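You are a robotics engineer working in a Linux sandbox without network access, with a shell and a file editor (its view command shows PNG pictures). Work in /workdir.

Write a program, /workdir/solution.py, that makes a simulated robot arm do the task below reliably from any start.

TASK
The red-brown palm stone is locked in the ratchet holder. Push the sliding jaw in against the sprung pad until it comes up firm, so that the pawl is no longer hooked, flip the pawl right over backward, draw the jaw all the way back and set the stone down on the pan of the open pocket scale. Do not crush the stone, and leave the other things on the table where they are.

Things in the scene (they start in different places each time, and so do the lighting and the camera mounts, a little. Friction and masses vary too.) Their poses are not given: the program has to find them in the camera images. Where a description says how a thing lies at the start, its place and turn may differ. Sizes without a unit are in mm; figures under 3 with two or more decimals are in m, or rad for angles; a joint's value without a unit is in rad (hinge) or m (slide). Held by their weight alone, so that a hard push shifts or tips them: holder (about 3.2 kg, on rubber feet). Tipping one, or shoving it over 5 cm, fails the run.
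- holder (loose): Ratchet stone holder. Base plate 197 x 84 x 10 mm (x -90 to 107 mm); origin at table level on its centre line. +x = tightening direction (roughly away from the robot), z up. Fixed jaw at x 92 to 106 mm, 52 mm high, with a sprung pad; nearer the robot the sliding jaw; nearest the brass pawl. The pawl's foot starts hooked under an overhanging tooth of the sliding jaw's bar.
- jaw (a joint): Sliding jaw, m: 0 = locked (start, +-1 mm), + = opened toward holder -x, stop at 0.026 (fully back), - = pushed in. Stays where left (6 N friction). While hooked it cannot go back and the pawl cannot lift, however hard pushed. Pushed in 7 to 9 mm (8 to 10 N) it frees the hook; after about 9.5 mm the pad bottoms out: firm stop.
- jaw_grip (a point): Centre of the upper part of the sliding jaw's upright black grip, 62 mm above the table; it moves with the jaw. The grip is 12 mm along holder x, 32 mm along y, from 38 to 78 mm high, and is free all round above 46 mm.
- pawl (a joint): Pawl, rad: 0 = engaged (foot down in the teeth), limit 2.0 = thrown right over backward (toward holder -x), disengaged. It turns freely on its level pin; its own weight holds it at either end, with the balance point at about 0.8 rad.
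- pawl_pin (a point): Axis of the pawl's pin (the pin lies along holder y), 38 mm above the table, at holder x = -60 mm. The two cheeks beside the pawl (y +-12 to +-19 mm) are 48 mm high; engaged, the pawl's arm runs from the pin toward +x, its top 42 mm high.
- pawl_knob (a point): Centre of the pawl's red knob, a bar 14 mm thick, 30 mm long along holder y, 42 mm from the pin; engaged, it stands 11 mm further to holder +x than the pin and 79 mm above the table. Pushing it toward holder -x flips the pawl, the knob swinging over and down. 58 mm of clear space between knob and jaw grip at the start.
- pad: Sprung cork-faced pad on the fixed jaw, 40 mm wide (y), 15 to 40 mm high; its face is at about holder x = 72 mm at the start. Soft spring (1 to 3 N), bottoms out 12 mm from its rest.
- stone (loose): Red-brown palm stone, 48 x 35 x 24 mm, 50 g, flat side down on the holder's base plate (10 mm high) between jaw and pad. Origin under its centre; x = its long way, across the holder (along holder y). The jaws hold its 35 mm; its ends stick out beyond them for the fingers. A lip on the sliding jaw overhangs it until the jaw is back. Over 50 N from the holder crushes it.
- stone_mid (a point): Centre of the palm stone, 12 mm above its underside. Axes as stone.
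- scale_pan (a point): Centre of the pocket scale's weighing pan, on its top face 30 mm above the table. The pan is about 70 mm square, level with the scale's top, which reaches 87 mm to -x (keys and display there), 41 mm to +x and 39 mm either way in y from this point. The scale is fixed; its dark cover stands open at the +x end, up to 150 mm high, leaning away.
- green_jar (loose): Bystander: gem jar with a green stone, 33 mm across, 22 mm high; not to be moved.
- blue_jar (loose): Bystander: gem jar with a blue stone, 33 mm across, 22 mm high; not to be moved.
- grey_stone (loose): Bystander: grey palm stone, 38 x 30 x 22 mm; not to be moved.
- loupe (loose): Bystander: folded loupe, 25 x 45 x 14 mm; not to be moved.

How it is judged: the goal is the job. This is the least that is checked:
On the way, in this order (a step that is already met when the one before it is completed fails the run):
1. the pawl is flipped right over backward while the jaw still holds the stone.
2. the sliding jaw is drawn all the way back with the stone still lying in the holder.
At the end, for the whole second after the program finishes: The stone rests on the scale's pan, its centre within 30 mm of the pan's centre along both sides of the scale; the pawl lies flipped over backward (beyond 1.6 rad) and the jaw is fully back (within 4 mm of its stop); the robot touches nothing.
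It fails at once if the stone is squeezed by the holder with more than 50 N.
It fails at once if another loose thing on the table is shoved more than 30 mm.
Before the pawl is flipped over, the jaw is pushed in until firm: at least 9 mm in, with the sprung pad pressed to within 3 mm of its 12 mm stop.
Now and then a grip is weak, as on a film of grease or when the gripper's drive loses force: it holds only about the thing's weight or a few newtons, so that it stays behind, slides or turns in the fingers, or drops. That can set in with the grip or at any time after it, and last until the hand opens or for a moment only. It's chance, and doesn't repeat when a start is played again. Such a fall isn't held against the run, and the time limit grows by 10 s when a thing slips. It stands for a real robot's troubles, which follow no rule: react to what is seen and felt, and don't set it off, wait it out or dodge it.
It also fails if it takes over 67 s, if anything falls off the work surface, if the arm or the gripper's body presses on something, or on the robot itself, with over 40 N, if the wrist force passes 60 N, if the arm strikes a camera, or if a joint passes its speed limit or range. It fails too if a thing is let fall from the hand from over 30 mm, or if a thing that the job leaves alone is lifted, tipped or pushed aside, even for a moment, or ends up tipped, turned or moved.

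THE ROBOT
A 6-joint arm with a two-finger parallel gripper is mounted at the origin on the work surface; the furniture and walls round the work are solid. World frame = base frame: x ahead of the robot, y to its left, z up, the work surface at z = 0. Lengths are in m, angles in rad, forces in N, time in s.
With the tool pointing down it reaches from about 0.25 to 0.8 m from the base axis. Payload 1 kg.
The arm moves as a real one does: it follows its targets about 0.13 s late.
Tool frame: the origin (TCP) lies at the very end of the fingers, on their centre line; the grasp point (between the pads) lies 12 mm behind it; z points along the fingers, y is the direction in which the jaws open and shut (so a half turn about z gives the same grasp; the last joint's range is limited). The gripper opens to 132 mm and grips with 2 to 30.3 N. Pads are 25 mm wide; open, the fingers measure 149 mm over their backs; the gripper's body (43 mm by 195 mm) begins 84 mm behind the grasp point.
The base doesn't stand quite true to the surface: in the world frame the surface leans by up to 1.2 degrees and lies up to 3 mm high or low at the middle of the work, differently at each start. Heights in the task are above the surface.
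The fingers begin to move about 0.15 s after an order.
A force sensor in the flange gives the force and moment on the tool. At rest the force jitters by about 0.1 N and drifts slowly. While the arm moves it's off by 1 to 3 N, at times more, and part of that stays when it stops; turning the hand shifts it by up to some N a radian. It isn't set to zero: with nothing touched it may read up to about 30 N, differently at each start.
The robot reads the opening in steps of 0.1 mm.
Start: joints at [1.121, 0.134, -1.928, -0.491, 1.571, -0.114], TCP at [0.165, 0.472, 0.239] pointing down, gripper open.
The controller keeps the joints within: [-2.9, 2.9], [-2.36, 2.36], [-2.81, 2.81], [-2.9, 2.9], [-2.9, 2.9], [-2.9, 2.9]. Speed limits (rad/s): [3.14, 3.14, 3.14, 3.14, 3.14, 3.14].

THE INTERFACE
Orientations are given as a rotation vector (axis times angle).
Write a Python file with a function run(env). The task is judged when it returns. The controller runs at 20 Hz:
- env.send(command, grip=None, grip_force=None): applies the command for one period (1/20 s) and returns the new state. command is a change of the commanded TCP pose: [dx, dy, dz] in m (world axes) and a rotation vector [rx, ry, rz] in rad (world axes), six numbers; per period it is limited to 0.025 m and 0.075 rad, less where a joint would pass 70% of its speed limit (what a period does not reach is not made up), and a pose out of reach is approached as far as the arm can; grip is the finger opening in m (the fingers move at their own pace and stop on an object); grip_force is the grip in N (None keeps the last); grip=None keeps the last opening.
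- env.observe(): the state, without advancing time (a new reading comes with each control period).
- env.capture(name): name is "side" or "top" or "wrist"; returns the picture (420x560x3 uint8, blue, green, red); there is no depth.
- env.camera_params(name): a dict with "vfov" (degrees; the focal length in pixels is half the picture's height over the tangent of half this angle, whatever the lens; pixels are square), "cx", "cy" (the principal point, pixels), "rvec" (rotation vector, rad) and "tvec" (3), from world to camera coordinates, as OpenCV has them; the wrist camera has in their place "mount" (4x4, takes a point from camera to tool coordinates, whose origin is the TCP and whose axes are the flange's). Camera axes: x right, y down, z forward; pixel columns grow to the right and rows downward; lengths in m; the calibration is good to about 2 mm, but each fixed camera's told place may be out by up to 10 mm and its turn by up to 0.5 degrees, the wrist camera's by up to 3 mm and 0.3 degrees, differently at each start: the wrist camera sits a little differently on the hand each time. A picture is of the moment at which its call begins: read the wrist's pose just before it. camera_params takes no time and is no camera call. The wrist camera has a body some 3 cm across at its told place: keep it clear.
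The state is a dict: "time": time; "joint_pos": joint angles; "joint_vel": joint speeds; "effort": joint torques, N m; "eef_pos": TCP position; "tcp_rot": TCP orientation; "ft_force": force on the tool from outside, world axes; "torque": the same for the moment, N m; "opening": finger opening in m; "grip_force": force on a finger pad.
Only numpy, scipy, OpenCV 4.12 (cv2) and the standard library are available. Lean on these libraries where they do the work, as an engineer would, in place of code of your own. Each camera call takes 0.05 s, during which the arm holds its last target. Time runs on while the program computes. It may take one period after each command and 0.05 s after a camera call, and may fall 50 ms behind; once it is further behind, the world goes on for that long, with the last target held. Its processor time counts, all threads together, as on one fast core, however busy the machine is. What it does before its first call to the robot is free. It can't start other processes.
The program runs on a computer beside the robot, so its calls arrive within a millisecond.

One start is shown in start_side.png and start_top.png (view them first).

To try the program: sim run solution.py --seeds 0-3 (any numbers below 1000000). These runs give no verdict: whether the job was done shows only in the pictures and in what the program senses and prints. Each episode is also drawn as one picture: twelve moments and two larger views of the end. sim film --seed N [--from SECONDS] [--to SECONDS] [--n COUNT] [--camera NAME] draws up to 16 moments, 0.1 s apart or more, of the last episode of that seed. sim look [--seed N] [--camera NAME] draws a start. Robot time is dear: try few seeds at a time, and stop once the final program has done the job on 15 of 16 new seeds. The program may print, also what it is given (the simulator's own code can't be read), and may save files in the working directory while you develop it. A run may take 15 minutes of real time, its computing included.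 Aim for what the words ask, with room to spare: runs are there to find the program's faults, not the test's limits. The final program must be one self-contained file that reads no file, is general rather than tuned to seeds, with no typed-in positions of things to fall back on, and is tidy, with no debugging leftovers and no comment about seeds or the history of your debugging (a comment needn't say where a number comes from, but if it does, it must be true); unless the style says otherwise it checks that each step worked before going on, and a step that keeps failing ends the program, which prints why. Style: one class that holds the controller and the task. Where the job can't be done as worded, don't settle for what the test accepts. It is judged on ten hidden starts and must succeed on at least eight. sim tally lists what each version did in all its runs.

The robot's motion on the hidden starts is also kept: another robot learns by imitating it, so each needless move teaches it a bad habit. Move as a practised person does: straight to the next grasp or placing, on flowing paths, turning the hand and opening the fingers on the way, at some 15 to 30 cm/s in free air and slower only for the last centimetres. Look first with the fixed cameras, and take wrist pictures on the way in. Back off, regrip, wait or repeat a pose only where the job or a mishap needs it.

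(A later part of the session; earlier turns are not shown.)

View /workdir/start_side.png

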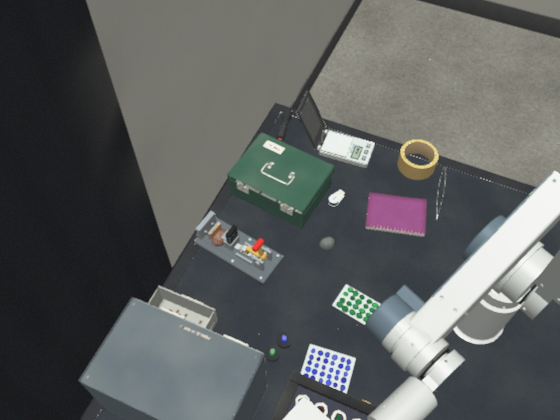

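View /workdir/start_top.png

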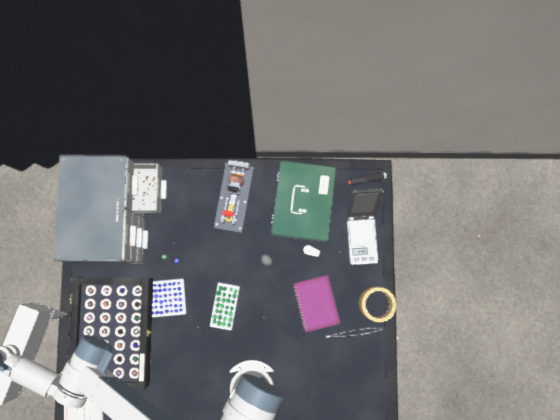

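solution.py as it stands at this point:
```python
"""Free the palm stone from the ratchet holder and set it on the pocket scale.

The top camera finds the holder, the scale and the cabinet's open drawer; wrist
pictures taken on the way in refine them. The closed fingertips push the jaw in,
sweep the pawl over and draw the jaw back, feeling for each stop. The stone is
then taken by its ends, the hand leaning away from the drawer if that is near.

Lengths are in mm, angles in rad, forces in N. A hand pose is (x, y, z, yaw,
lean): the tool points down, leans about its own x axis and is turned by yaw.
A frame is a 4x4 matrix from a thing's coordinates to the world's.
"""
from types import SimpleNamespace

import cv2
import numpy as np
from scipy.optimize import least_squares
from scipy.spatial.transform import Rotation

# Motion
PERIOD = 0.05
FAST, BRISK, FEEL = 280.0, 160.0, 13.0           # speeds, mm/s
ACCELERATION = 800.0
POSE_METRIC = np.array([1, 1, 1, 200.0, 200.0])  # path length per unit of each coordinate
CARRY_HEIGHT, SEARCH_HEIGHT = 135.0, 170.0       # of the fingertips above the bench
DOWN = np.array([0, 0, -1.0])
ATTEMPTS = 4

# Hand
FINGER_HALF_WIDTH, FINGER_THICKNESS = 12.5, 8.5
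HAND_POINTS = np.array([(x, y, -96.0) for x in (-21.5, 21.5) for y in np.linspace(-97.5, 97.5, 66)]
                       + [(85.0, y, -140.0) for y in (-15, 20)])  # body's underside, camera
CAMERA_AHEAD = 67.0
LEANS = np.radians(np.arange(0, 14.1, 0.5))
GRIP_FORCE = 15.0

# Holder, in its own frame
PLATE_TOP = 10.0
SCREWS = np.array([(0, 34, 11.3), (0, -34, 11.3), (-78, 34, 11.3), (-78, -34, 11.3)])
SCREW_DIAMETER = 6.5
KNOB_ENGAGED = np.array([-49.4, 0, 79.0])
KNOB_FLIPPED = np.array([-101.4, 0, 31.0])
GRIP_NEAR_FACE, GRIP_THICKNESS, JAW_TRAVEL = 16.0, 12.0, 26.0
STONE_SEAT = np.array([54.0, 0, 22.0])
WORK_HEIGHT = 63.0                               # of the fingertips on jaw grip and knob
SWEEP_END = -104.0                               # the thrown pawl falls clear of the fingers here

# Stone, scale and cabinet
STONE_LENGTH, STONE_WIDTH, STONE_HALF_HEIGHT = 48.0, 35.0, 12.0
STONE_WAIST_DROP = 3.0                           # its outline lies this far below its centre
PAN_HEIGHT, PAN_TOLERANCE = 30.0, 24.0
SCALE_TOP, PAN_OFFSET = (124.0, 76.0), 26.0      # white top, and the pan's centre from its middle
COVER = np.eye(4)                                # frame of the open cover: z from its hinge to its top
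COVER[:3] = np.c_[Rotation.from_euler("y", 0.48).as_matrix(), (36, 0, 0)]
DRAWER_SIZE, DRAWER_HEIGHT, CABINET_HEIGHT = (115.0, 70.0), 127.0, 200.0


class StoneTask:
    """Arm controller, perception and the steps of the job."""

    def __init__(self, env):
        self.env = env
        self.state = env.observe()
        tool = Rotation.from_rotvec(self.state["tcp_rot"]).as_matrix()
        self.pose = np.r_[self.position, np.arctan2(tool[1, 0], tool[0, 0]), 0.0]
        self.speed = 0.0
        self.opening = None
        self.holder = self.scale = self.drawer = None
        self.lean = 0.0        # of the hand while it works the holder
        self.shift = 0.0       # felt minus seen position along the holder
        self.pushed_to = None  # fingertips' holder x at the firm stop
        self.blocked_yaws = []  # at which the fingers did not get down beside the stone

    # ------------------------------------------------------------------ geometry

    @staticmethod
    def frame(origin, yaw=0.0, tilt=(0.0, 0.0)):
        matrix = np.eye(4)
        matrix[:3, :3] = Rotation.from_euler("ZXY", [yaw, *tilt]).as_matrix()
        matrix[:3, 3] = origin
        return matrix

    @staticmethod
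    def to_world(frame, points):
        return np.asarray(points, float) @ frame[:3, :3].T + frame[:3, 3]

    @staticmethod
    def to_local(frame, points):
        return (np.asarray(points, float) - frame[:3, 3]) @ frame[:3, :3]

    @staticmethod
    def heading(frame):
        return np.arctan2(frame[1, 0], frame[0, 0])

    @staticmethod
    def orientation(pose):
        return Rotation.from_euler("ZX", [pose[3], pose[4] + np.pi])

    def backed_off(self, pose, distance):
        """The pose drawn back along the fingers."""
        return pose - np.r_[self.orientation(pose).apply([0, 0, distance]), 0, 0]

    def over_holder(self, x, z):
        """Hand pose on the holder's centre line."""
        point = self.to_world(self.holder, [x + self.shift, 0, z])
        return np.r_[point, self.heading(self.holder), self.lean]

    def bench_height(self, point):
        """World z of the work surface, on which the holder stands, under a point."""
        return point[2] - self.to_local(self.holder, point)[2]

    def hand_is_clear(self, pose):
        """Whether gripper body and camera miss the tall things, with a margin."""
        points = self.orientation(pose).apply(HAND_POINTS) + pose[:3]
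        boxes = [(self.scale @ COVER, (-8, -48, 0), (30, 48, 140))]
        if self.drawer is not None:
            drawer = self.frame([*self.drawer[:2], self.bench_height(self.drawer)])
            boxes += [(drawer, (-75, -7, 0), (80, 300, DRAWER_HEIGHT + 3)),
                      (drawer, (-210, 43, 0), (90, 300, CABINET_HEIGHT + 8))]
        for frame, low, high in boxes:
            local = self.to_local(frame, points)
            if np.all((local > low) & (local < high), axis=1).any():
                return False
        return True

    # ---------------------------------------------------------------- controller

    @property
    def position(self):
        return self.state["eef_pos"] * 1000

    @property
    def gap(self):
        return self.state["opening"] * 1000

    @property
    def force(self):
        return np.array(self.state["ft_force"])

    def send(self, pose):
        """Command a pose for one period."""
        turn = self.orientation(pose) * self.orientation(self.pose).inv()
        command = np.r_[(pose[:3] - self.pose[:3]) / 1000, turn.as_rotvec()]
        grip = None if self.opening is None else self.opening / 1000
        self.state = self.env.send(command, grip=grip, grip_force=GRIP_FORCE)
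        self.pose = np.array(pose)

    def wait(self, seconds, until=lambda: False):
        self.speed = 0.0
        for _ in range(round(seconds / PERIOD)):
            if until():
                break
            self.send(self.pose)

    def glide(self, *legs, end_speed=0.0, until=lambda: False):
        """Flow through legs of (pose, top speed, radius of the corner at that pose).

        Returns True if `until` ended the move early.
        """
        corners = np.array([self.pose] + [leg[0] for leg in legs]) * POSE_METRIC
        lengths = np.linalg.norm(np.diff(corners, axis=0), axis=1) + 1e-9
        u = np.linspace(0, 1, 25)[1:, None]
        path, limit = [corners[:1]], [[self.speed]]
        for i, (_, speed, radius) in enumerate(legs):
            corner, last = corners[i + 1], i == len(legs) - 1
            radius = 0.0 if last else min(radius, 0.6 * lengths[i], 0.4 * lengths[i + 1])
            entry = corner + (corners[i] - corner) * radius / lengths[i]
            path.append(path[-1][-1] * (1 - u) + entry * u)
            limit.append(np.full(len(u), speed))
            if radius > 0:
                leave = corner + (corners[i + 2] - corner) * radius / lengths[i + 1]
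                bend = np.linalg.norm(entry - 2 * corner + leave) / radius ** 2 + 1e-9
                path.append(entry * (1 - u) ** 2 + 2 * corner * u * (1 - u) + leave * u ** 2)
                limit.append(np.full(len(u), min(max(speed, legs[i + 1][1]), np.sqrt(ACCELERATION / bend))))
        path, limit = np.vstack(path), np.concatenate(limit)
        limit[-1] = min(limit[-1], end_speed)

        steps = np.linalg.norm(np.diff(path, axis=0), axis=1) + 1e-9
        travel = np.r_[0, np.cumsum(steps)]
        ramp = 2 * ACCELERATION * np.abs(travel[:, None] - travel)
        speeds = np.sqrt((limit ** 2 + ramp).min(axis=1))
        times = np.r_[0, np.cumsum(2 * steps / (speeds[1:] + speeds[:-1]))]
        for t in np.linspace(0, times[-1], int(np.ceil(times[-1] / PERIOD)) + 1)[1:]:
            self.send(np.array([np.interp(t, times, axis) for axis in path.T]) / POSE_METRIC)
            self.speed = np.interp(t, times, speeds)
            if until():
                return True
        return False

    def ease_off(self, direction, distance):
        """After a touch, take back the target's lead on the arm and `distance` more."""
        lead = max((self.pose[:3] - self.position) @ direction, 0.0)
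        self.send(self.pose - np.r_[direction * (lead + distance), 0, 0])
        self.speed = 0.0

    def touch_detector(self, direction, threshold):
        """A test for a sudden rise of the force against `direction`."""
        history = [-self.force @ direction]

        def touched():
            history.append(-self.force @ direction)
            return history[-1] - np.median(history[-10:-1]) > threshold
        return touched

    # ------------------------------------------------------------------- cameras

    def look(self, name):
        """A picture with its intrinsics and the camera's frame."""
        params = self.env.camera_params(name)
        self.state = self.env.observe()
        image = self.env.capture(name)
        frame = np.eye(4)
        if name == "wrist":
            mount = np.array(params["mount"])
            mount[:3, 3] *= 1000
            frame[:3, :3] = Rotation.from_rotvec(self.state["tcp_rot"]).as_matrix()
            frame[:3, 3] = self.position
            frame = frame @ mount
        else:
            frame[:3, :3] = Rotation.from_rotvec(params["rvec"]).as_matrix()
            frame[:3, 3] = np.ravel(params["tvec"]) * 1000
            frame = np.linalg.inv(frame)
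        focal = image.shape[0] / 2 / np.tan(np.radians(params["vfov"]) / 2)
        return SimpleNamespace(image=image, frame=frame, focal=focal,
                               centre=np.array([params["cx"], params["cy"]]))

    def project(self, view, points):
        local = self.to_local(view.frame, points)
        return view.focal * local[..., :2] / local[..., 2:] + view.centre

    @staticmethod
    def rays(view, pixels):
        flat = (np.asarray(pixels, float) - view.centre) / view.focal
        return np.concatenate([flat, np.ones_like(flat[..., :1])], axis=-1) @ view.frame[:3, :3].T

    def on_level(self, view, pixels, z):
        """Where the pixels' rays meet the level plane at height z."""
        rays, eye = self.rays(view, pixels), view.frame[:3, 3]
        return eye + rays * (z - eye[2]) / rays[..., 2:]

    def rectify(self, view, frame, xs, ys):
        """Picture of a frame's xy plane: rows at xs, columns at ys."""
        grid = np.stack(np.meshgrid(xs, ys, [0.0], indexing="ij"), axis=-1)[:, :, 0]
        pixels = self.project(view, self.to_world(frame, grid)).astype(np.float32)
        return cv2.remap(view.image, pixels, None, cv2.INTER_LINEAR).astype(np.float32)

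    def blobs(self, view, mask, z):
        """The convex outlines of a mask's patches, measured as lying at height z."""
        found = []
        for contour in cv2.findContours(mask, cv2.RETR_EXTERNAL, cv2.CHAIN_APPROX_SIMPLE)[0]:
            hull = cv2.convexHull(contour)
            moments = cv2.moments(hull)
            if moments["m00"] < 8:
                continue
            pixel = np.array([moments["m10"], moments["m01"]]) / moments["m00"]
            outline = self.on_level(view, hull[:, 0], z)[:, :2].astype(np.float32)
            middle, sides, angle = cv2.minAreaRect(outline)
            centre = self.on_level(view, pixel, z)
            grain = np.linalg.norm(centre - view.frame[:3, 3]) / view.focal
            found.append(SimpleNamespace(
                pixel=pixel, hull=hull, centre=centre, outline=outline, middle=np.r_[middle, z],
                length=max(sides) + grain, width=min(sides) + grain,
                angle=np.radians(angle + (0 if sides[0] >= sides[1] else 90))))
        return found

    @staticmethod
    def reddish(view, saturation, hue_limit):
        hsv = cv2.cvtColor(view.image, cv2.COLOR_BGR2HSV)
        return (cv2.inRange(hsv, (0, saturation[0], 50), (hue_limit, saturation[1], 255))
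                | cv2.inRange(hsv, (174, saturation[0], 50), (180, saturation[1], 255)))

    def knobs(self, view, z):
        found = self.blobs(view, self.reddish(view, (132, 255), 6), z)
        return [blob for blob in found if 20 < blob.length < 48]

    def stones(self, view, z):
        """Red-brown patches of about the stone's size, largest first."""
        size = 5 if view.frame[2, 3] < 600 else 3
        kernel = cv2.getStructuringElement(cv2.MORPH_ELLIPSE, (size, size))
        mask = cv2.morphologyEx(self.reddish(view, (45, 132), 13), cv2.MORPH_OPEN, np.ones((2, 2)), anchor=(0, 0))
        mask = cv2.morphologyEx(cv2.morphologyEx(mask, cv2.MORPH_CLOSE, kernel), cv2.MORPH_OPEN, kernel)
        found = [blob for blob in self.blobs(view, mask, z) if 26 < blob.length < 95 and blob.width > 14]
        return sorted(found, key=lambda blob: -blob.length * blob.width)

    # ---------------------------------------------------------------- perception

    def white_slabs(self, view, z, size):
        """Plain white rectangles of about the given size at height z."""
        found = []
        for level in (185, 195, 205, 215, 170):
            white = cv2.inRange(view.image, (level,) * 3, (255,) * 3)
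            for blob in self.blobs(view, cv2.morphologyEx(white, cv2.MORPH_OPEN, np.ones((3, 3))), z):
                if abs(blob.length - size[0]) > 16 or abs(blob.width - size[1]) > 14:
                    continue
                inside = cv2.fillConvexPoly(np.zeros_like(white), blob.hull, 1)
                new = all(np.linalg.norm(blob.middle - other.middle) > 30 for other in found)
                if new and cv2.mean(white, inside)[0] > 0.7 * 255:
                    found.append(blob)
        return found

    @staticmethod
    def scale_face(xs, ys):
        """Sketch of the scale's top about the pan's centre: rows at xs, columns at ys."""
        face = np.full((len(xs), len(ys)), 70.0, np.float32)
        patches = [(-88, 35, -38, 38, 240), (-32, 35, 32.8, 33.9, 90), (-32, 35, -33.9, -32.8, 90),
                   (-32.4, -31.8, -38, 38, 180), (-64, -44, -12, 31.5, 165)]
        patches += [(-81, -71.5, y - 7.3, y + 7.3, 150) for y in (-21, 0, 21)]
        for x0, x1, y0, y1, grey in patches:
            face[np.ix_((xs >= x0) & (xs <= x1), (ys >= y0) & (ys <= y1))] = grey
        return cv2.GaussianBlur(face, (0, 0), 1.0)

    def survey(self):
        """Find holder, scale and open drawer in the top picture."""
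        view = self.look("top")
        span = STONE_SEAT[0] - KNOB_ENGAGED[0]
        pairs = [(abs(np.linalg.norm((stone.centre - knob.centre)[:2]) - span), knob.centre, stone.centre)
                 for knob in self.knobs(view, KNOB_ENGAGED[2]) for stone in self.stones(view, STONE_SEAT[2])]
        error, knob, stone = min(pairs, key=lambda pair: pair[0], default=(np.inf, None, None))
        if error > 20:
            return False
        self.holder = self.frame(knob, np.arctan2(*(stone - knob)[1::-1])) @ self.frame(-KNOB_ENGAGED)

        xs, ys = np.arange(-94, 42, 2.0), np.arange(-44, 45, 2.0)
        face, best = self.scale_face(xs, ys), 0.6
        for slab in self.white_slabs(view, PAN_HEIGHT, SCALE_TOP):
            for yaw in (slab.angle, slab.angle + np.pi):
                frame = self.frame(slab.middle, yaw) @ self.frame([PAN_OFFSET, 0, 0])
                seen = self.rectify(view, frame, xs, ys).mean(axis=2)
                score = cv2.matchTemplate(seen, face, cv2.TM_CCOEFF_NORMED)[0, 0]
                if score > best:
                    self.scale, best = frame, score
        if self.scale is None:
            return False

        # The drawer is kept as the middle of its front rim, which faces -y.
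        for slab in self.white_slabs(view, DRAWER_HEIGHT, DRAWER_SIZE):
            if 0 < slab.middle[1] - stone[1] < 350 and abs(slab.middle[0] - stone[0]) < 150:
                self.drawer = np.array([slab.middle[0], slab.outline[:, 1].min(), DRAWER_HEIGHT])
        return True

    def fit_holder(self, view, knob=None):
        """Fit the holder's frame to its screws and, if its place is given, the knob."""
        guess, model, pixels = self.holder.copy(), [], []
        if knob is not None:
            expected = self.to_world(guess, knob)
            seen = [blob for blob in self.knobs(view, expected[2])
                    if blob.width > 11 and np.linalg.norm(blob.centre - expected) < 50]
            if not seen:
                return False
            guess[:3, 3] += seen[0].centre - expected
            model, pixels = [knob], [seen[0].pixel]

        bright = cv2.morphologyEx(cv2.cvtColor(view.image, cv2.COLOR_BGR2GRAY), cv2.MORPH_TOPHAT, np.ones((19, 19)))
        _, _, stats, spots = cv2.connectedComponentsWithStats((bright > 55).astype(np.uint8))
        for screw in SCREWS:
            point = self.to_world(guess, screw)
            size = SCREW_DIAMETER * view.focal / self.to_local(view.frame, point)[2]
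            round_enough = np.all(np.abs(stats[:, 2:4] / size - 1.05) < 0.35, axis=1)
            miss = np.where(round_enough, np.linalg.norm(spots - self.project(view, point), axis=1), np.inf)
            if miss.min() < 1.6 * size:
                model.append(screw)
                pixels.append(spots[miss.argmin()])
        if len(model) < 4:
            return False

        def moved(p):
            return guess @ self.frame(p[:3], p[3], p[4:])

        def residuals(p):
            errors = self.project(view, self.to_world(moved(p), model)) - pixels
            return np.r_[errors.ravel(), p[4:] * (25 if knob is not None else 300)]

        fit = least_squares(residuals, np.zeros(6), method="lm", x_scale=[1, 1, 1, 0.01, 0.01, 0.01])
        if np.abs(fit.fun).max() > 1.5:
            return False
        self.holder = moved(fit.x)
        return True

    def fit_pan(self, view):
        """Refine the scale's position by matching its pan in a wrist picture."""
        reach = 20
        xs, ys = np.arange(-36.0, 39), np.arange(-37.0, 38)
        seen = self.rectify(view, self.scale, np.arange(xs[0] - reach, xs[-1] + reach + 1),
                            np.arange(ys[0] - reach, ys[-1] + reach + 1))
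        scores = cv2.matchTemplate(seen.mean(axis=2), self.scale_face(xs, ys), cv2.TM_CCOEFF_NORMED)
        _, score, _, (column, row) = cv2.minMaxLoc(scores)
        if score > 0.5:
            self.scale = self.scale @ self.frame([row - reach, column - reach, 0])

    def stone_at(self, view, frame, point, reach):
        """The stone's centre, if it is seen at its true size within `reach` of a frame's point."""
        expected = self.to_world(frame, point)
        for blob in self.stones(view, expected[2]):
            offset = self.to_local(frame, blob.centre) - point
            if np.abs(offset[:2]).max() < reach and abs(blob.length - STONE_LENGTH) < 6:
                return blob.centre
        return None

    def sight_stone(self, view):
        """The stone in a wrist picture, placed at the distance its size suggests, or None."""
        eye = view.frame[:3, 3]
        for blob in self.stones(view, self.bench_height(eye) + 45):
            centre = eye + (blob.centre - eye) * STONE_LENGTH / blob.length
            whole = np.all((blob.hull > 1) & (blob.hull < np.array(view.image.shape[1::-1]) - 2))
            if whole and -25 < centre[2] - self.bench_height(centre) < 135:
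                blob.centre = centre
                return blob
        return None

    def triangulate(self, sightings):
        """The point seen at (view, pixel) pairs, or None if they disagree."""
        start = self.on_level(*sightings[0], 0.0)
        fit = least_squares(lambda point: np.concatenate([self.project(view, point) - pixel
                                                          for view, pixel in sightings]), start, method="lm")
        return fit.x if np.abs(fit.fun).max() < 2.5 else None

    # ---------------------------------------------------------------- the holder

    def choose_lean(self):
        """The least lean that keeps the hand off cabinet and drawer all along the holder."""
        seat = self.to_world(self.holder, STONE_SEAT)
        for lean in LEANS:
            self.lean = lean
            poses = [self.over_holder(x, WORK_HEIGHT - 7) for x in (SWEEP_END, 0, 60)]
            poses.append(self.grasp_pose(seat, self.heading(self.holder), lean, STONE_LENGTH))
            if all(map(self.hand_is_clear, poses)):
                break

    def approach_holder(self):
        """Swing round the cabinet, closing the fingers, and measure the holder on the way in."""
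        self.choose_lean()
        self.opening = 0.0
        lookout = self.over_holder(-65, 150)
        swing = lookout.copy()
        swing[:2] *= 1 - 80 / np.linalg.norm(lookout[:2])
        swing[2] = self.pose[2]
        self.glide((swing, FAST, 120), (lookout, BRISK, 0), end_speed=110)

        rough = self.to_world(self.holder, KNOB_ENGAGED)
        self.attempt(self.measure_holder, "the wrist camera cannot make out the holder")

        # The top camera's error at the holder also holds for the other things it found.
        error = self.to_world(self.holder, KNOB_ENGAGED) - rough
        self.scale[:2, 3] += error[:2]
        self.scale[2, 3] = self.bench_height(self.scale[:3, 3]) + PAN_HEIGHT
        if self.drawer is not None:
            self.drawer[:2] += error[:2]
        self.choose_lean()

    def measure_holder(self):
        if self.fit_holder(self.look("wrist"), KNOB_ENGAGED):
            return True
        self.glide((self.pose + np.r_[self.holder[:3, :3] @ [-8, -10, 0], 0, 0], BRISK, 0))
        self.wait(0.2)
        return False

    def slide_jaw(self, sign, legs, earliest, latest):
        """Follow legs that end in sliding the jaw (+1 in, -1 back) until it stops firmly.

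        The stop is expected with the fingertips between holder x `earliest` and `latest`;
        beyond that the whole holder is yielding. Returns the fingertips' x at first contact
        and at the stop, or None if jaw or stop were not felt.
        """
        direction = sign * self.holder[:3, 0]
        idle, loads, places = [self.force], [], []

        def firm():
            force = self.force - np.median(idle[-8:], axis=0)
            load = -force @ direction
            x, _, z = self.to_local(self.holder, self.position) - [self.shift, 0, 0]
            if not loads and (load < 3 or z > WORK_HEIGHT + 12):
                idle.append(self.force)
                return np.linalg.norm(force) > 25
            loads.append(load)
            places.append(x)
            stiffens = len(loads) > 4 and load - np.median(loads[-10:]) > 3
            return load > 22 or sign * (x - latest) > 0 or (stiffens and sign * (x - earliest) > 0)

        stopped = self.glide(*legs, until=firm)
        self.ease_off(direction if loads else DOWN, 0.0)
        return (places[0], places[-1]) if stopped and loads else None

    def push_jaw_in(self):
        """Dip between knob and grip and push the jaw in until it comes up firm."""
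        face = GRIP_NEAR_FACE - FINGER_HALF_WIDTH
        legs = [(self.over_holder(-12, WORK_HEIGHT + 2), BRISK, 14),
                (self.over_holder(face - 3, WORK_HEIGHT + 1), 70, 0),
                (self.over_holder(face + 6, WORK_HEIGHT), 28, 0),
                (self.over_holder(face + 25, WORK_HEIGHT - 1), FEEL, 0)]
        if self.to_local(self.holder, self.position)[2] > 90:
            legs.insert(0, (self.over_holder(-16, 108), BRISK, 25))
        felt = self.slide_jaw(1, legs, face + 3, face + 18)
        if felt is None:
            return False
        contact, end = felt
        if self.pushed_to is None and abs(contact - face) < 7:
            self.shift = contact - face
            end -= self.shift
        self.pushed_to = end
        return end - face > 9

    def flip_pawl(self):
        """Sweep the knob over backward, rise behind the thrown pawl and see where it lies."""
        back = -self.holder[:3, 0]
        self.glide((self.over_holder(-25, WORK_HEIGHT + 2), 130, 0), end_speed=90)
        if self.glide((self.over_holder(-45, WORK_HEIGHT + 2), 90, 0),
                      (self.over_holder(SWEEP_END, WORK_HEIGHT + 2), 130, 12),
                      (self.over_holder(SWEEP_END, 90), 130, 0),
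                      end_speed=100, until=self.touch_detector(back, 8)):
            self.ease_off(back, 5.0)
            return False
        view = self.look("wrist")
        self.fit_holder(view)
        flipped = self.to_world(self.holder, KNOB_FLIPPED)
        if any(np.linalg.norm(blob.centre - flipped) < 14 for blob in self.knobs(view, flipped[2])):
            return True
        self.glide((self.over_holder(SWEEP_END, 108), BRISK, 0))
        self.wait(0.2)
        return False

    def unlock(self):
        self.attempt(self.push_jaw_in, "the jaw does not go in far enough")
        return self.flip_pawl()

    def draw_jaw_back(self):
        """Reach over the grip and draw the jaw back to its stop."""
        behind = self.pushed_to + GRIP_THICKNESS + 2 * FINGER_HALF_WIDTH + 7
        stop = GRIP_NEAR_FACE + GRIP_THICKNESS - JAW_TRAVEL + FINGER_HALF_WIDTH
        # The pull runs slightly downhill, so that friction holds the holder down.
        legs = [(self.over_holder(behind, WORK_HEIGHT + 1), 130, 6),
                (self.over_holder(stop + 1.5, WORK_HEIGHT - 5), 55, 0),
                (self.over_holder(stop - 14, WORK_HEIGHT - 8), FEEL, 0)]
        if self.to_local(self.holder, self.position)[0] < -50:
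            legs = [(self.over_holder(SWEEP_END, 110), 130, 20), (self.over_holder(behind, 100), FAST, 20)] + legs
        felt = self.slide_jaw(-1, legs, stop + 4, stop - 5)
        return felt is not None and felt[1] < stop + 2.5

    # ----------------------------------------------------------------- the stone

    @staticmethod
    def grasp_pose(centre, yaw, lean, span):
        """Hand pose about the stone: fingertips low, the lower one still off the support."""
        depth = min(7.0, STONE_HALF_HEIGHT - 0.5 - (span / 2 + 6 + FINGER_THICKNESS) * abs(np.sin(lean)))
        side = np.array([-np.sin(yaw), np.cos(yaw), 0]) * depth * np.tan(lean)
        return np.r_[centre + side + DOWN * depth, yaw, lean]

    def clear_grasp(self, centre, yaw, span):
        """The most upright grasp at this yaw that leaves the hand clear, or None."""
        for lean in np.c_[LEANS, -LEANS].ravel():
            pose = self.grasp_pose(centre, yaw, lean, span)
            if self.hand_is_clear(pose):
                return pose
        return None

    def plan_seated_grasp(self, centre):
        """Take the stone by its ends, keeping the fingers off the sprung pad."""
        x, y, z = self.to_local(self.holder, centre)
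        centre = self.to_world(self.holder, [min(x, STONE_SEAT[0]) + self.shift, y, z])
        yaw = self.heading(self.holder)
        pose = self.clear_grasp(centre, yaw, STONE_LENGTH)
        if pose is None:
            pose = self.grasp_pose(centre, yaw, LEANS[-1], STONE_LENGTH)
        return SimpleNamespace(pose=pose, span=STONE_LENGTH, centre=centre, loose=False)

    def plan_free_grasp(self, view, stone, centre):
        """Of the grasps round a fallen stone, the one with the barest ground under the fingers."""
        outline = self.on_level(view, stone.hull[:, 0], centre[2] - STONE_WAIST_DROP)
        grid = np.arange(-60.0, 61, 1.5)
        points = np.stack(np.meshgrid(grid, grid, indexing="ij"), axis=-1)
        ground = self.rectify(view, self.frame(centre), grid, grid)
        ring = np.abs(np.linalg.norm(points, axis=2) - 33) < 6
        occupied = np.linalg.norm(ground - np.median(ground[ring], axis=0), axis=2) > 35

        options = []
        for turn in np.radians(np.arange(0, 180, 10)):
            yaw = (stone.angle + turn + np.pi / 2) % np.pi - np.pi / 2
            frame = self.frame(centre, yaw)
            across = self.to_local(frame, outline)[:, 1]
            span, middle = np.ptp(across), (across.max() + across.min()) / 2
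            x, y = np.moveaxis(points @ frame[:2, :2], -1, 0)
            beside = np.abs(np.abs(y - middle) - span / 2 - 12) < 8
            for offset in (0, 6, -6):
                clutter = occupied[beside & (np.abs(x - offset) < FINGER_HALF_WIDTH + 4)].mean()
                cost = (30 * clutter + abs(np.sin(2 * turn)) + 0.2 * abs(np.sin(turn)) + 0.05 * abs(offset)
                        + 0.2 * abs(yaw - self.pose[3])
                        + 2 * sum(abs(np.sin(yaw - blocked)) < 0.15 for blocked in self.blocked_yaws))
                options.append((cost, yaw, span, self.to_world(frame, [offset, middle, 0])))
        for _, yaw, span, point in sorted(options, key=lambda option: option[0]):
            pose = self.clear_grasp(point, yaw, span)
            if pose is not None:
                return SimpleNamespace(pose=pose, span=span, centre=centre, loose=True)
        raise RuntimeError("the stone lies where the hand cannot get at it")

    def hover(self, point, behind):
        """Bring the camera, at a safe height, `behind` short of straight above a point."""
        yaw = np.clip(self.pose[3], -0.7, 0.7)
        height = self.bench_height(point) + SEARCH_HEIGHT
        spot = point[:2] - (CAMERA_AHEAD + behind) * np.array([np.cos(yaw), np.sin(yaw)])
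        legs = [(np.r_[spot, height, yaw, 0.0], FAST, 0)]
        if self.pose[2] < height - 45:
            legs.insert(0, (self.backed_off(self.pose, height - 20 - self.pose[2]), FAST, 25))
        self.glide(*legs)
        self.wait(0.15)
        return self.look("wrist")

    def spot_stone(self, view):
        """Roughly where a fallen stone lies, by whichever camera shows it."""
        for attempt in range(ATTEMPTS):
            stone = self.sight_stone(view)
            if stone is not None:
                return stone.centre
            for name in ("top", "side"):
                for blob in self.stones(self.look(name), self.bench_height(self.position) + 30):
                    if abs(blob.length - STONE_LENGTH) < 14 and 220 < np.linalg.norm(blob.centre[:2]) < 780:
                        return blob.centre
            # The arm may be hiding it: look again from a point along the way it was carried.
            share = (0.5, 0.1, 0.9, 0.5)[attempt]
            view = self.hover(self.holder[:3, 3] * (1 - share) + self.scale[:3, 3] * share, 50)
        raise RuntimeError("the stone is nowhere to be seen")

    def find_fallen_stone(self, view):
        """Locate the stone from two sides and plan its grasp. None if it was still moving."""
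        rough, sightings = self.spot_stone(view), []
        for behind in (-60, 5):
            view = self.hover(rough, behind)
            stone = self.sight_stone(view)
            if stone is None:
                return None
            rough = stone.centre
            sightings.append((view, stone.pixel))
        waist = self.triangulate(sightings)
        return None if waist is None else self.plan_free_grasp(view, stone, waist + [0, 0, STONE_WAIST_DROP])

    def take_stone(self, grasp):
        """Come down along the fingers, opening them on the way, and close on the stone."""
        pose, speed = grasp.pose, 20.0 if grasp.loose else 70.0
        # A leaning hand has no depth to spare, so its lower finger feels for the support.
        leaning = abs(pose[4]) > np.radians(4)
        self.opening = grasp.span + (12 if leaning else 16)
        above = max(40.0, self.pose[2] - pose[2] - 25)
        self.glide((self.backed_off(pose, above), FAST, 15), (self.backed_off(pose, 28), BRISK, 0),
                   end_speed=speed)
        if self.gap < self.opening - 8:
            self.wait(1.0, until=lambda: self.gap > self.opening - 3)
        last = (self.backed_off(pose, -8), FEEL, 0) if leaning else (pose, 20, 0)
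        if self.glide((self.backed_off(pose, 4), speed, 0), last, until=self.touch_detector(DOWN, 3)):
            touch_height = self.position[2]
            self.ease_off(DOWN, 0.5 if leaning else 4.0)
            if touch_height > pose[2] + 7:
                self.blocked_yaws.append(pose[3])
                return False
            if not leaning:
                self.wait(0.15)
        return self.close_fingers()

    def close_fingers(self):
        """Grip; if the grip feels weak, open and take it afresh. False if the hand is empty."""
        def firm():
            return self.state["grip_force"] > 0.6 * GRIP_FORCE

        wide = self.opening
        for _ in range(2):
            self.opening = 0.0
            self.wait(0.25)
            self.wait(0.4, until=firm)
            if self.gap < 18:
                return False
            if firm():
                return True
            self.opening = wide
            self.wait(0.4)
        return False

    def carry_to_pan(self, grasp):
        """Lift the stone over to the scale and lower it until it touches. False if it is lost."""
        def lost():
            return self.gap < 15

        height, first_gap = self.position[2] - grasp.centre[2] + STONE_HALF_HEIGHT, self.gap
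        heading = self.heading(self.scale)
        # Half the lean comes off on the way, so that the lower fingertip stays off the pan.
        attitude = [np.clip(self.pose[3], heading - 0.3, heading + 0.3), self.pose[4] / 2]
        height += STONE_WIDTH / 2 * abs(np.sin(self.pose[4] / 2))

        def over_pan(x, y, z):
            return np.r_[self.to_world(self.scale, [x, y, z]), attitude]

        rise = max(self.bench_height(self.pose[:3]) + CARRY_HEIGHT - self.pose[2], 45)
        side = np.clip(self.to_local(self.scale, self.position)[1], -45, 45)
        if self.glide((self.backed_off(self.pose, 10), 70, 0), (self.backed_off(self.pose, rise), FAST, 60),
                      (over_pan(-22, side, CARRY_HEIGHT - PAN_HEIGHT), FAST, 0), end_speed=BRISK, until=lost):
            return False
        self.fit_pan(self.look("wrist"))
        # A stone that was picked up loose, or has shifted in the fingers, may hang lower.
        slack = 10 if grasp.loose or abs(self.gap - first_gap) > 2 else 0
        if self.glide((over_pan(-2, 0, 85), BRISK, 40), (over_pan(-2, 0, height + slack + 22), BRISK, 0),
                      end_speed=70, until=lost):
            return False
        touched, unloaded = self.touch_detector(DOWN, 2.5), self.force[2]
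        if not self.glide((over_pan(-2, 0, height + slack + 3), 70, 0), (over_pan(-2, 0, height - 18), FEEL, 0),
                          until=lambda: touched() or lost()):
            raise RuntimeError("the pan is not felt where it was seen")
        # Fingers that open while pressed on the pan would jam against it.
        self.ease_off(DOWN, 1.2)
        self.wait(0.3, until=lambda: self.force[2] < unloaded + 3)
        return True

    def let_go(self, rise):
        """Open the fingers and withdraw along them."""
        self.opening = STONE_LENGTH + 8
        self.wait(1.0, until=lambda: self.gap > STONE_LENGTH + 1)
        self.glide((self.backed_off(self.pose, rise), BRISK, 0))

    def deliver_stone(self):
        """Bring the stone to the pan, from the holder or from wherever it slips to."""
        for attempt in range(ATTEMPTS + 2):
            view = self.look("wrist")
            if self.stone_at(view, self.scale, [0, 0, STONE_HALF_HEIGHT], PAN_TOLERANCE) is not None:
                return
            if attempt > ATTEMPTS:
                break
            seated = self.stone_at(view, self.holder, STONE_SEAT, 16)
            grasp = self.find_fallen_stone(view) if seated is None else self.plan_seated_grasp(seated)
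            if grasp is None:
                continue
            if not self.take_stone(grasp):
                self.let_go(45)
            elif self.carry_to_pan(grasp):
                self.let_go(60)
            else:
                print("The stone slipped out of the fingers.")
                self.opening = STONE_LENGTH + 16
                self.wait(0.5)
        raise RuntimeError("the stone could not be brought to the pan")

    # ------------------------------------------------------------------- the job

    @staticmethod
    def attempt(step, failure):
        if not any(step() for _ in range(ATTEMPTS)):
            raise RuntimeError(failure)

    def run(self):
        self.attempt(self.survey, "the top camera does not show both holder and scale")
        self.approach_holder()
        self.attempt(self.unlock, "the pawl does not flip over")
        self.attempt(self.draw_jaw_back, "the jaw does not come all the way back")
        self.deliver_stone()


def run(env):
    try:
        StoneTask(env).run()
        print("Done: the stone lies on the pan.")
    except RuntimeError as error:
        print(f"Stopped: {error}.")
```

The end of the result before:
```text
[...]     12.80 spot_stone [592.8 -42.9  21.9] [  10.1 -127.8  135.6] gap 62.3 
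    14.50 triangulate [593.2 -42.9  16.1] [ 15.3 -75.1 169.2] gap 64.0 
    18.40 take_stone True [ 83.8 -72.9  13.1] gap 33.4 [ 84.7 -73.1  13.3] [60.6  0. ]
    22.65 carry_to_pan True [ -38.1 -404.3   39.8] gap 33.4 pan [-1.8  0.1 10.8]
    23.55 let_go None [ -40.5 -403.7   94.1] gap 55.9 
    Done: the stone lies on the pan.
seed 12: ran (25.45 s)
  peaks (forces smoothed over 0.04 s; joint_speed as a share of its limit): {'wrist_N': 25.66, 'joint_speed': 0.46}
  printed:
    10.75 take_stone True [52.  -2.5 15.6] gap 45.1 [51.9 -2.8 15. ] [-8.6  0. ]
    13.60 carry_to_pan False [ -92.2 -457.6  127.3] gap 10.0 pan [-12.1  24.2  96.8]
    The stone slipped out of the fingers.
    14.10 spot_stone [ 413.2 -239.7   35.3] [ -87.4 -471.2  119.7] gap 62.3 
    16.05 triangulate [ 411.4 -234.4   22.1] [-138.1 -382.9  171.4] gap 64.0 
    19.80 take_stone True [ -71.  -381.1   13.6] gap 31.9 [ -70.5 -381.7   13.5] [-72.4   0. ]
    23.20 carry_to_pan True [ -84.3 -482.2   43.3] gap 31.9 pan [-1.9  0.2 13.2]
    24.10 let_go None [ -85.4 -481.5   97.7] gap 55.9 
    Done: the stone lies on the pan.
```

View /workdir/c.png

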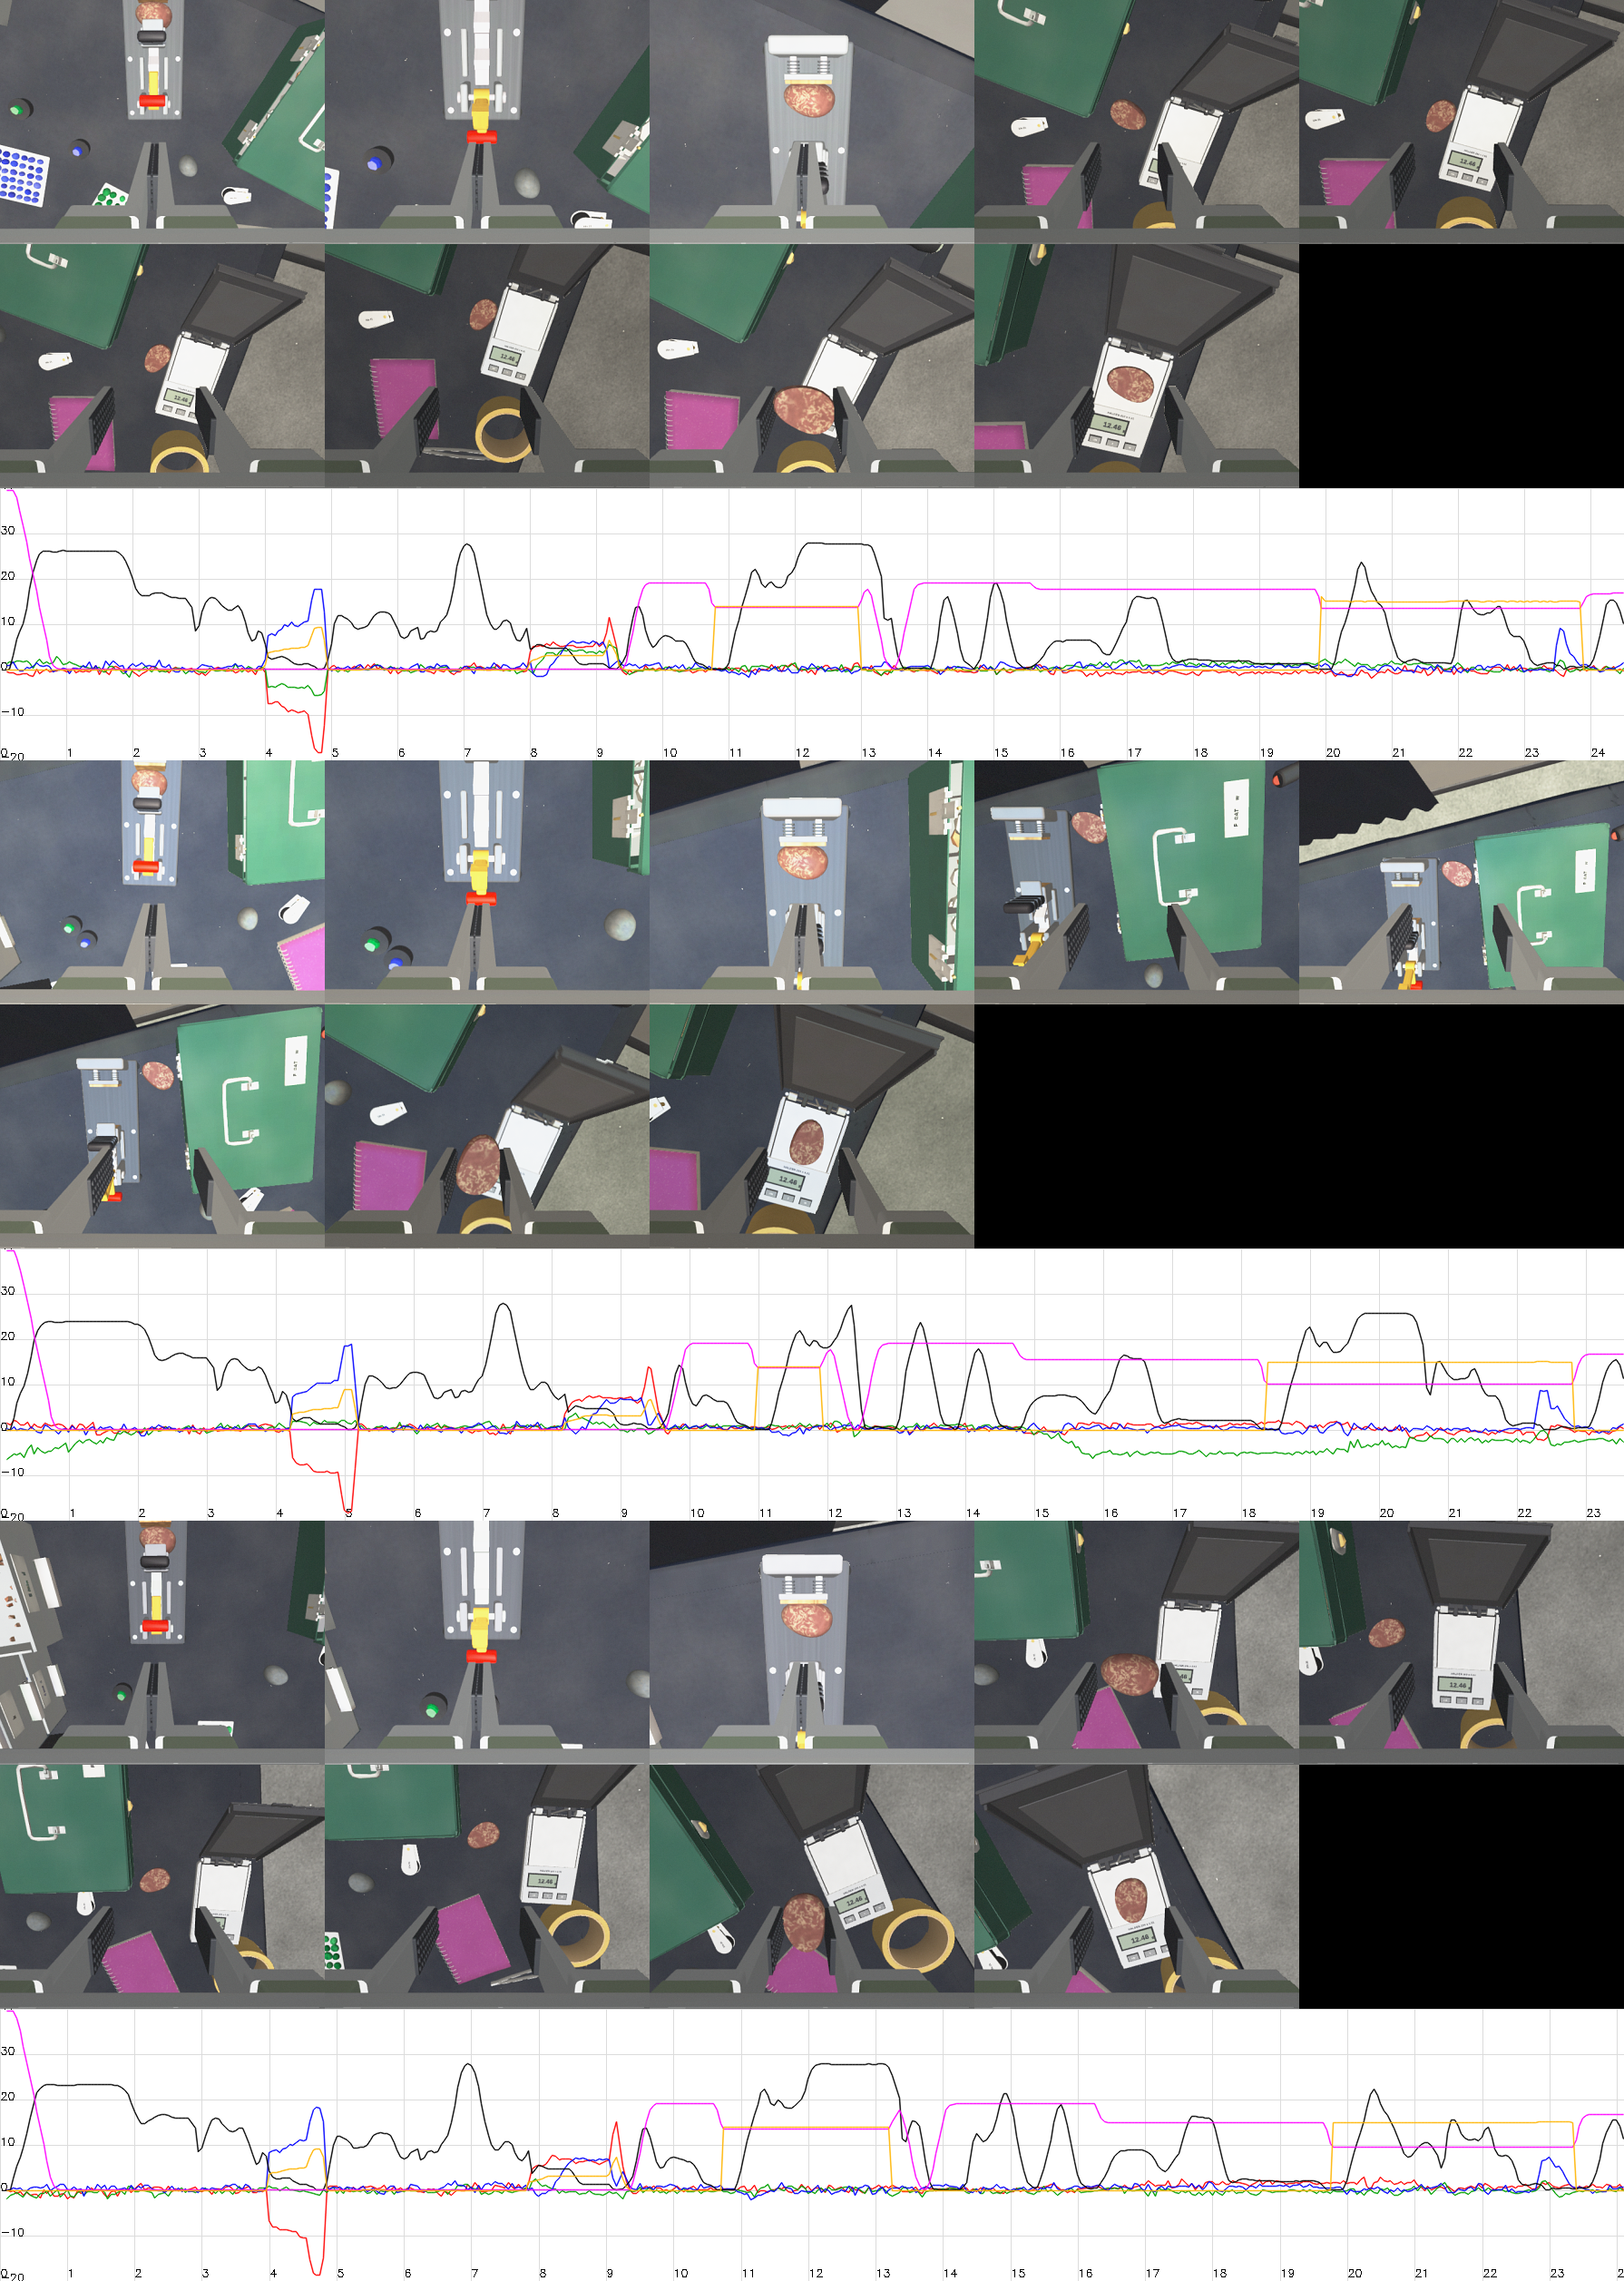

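```bash
cd /workdir; cp solution.py sol_prev.py; python3 - <<'E'
s=open('solution.py').read()
a=s.index("        bright = cv2.morphologyEx("); b=s.index("        if len(model) < 4:")
s=s[:a]+'''        for screw in SCREWS:
            pixel = self.screw_near(view, self.to_world(guess, screw))
            if pixel is not None:
                model.append(screw)
                pixels.append(pixel)
'''+s[b:]
s=s.replace('''    def fit_holder(''','''    def screw_near(self, view, point):
        """The pixel of the bright round screw head nearest to a point, or None."""
        size = SCREW_DIAMETER * view.focal / self.to_local(view.frame, point)[2]
        expected, half = np.round(self.project(view, point)), int(2.4 * size)
        patch = cv2.getRectSubPix(view.image, (2 * half + 1,) * 2, tuple(expected)).mean(axis=2)
        plate, head = np.percentile(patch, (60, 99))
        _, _, stats, spots = cv2.connectedComponentsWithStats((patch > (plate + head) / 2).astype(np.uint8))
        round_enough = np.all(np.abs(stats[:, 2:4] / size - 1.05) < 0.35, axis=1)
        miss = np.where(round_enough, np.linalg.norm(spots - half, axis=1), np.inf)
        return expected + spots[miss.argmin()] - half if miss.min() < 1.6 * size else None

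    def fit_holder(''')
open('solution.py','w').write(s)
E
cat > off2.py <<'E'
import pickle,glob,cv2,numpy as np,importlib
np.set_printoptions(suppress=True,precision=1,linewidth=170)
class Env:
    def __init__(s,x,g=1,blur=0):
        im=255*(x[1]/255.)**g
        if blur: im=cv2.blur(im,(1,blur))
        s.im,s.p,s.st=im.astype(np.uint8),x[2],x[0]
    def observe(s): return s.st
    def capture(s,n): return s.im
    def camera_params(s,n): return s.p
for mod in('sol_prev','solution'):
  S=importlib.import_module(mod)
  for g,bl in((1,0),(.75,0),(.6,0),(1.4,0),(1,5)):
    o='';o2='';o3='';d=[]
    for fn in sorted(glob.glob('d/run_*')):
        shots,log,ev=pickle.load(open(fn,'rb'))
        T=S.StoneTask(Env(shots[0])); T.survey(); T.env=Env(shots[1],g,bl); ok=T.fit_holder(T.look('wrist'),S.KNOB_ENGAGED); o+='.' if ok else 'X'
        if ok: d.append(np.r_[T.holder[:3,3]-ev[0][2][:3,3],(T.holder[2,:2]-ev[0][2][2,:2])*1000])
        T.holder=ev[0][2].copy(); T.env=Env(shots[2],g,bl); v=T.look('wrist'); ok=T.fit_holder(v); fl=T.to_world(T.holder,S.KNOB_FLIPPED)
        o2+=('.' if ok else 'x') if any(np.linalg.norm(b.centre-fl)<8 for b in T.knobs(v,fl[2])) else 'K'
        T.env=Env(shots[3],g,bl); o3+='.' if T.stone_at(T.look('wrist'),T.holder,S.STONE_SEAT,8) is not None else 'X'
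    print(mod,g,bl,o,o2,o3,np.abs(d).max(0))
E
python3 off2.py
```

```text
sol_prev 1 0 ............... ..xx........... ............... [0. 0. 0. 0. 0.]
sol_prev 0.75 0 .....X......... x.xx........... ............... [ 0.4  0.5  1.4 25.4 50.4]
sol_prev 0.6 0 X....X.X.....X. K.xx.x......... ............... [0.1 0.1 0.5 2.1 4.3]
sol_prev 1.4 0 ............... ..xx..x........ XX.XX.X.X.XXXXX [0.1 0.1 0.3 1.2 4.7]
sol_prev 1 5 .....X.X....... .xxx........... ............... [0.1 0.1 0.3 2.7 2.7]
solution 1 0 ............... ......x........ ............... [0.1 0.1 0.5 1.8 1.7]
solution 0.75 0 ............... ......x........ ............... [ 0.2  0.4  1.7 25.5 51.3]
solution 0.6 0 .............X. K.....x........ ............... [0.1 0.1 0.5 4.2 3.9]
solution 1.4 0 ............... ......x........ XX.XX.X.X.XXXXX [0.1 0.1 0.5 1.7 4.7]
solution 1 5 ............... ......x........ ............... [0.1 0.1 0.6 3.9 3.2]
```

```bash
cd /workdir; python3 - <<'E'
s=open('solution.py').read()
a=s.index("    @staticmethod\n    def reddish"); b=s.index("    # ---------------------------------------------------------------- perception")
s=s[:a]+'''    @staticmethod
    def redness(view):
        blue, green, red = cv2.split(view.image)
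        return cv2.subtract(red, cv2.max(blue, green))

    def knobs(self, view, z):
        """Bright red patches of about the knob's size."""
        found = self.blobs(view, cv2.inRange(self.redness(view), 92, 255), z)
        return [blob for blob in found if 20 < blob.length < 48]

    def stones(self, view, z):
        """Red-brown patches of about the stone's size, largest first."""
        hsv = cv2.cvtColor(view.image, cv2.COLOR_BGR2HSV)
        mask = cv2.inRange(hsv, (0, 42, 50), (13, 190, 255)) | cv2.inRange(hsv, (174, 42, 50), (180, 190, 255))
        mask &= cv2.inRange(self.redness(view), 10, 105)
        size = 5 if view.frame[2, 3] < 600 else 3
        kernel = cv2.getStructuringElement(cv2.MORPH_ELLIPSE, (size, size))
        mask = cv2.dilate(cv2.erode(mask, np.ones((2, 2)), anchor=(0, 0)), np.ones((2, 2)), anchor=(1, 1))
        mask = cv2.morphologyEx(cv2.morphologyEx(mask, cv2.MORPH_CLOSE, kernel), cv2.MORPH_OPEN, kernel)
        found = [blob for blob in self.blobs(view, mask, z) if 26 < blob.length < 95 and blob.width > 14]
        return sorted(found, key=lambda blob: -blob.length * blob.width)

'''+s[b:]
s=s.replace("if np.abs(fit.fun).max() > 1.5:","if np.abs(fit.fun).max() > 1.5 or np.abs(fit.x[4:]).max() > 0.04:")
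open('solution.py','w').write(s)
E
sed -i "s/('sol_prev','solution')/('solution',)/" off2.py; python3 off2.py; python3 off.py > o.txt; grep -c lean o.txt; grep -E "FAIL|None" o.txt; head -12 o.txt; tail -22 o.txt | cut -c1-170
python3 - <<'E'
import pickle,glob,cv2,numpy as np,solution as S
exec(open('off2.py').read().split('for mod')[0])
for g in (1,.75,1.4):
  o=[]
  for fn in sorted(glob.glob('d/run_*')):
    shots,log,ev=pickle.load(open(fn,'rb')); T=S.StoneTask(Env(shots[0])); T.survey(); T.holder=ev[0][2]
    T.env=Env(shots[-1],g); v=T.look('wrist'); z=shots[-1][0]['eef_pos'][2]*1000-53+6
    o.append([round(float(b.length)) for b in T.stones(v,z)])
  print(g,o)
E
```

```text
solution 1 0 ............... ......x........ ............... [0.1 0.1 0.6 3.4 4.1]
solution 0.75 0 ............... ......x........ ............... [0.1 0.1 0.5 4.  2.8]
solution 0.6 0 ............... ......x........ ............... [0.1 0.1 0.5 4.  3.1]
solution 1.4 0 ............... ......x........ ............... [0.1 0.1 0.6 2.6 5. ]
solution 1 5 ............... ......x........ ............... [0.1 0.1 0.4 3.1 2.9]
60
0 [503.8 147.8] 14 [ 446.6 -364.3] -19 [553.  254.1 127. ] lean 8.5 0.091
1 [494.8  73.1] -14 [ 441.5 -322.6] 4 [553.3 252.9 127. ] lean 0.0 0.082
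2 [522.  139.9] -7 [ 430.8 -348.6] 1 [554.  256.8 127. ] lean 0.0 0.057
3 [524.4  93.9] 21 [ 417.2 -327.2] -2 [554.5 254.9 127. ] lean 0.0 0.075
4 [529.9 157. ] -19 [ 454.  -328.5] 4 [553.9 255.3 127. ] lean 0.0 0.091
5 [516.8 112.9] -21 [ 436.4 -337.1] 10 [552.7 255.8 127. ] lean 0.0 0.079
6 [514.2 176.9] -4 [ 393.4 -303.6] 10 [553.8 255.1 127. ] lean 11.0 0.078
7 [511.1 202.5] 5 [ 412.7 -343.2] -6 [554.7 255.6 127. ] lean 14.0 0.080
8 [534.3  49.9] -14 [ 400.2 -331.9] 3 [553.3 254.6 127. ] lean 0.0 0.093
9 [547.  128.2] -3 [ 420.3 -349.2] 6 [552.  255.5 127. ] lean 0.0 0.074
10 [492.5  82.2] 5 [ 448.6 -336.8] 3 [553.3 253.9 127. ] lean 0.0 0.088
11 [540.8  38.3] -12 [ 416.5 -331.4] -12 [552.6 254.3 127. ] lean 0.0 0.075
 [   0.     0.     1.    30. ]
 [   0.     0.     0.     1. ]] [553.  254.1 127. ]
survey 0 True [497.2 145.5   4.6] [-4.5 13.6] 13.8 0.005 []
survey 1 True [497.3 144.7   4.5] [ 1.9 11.8] 13.8 0.005 [(array([551.8, 160.1,  26. ]), np.float64(47.9), np.float64(26.9), 103)]
survey 2 True [497.4 144.7   4.4] [ 2.7 12.8] 13.8 0.007 [(array([551.6, 159.9,  26. ]), np.float64(47.7), np.float64(27.8), 103)]
survey 3 True [497.5 144.3   4.7] [ 3.3 11.1] 13.8 0.011 [(array([550.7, 159. ,  26. ]), np.float64(47.4), np.float64(26.6), 104)]
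survey 4 True [496.6 145.1   3.3] [ 2.7 15.2] 13.8 0.009 [(array([551., 155.,  26.]), np.float64(54.6), np.float64(32.9), 99)]
survey 5 True [496.7 145.5   3.2] [ 4.8 10.7] 13.8 0.006 [(array([551.1, 154.8,  26. ]), np.float64(56.1), np.float64(29.4), 80)]
survey 6 False [503.8 147.8   0. ] [0. 0.] 14.1 0.002 [(array([550.5, 154.7,  26. ]), np.float64(54.5), np.float64(30.3), 109)]
survey 7 False [503.8 147.8   0. ] [0. 0.] 14.1 0.007 [(array([551.5, 159.9,  26. ]), np.float64(47.6), np.float64(27.7), 102)]
survey 8 False [503.8 147.8   0. ] [0. 0.] 14.1 0.001 []
[ 439.4 -363.9   31. ] 0.007244586944580078
survey 9 False [503.8 147.8   0. ] [0. 0.] 14.1 0.001 []
[ 438.4 -363.6   31. ] 0.007170200347900391
p2 0 False [503.8 147.8   0. ] [0. 0.] 14.1 0.002 [(array([550.1, 159.4,  26. ]), np.float64(48.6), np.float64(29.0), 97)]
p2 1 False [503.8 147.8   0. ] [0. 0.] 14.1 0.001 [(array([551.8, 159.7,  26. ]), np.float64(47.9), np.float64(27.6), 101)]
p2 2 False [503.8 147.8   0. ] [0. 0.] 14.1 0.001 [(array([563.6, 162.2,  26. ]), np.float64(47.5), np.float64(27.5), 102)]
p2 3 False [503.8 147.8   0. ] [0. 0.] 14.1 0.003 []
p2 4 False [503.8 147.8   0. ] [0. 0.] 14.1 0.001 [(array([563.3, 162.6,  26. ]), np.float64(47.4), np.float64(27.6), 101)]
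p2 5 False [503.8 147.8   0. ] [0. 0.] 14.1 0.001 [(array([547.4, 158.1,  26. ]), np.float64(47.4), np.float64(31.2), 104)]
p2 6 False [503.8 147.8   0. ] [0. 0.] 14.1 0.001 [(array([546.5, 157.7,  26. ]), np.float64(47.7), np.float64(29.0), 103)]
p2 7 False [503.8 147.8   0. ] [0. 0.] 14.1 0.001 [(array([547.2, 157.7,  26. ]), np.float64(48.3), np.float64(33.4), 104)]
1 [[47], [49], [48], [48], [47], [47], [46], [49], [47], [48], [49], [48], [50], [49], [48]]
0.75 [[47], [49], [47], [48], [46], [46], [46], [48], [47], [48], [49], [48], [50], [49], [48]]
1.4 [[47], [49], [48], [47], [47], [47], [46], [48], [46], [48], [48], [48], [50], [49], [48]]
```

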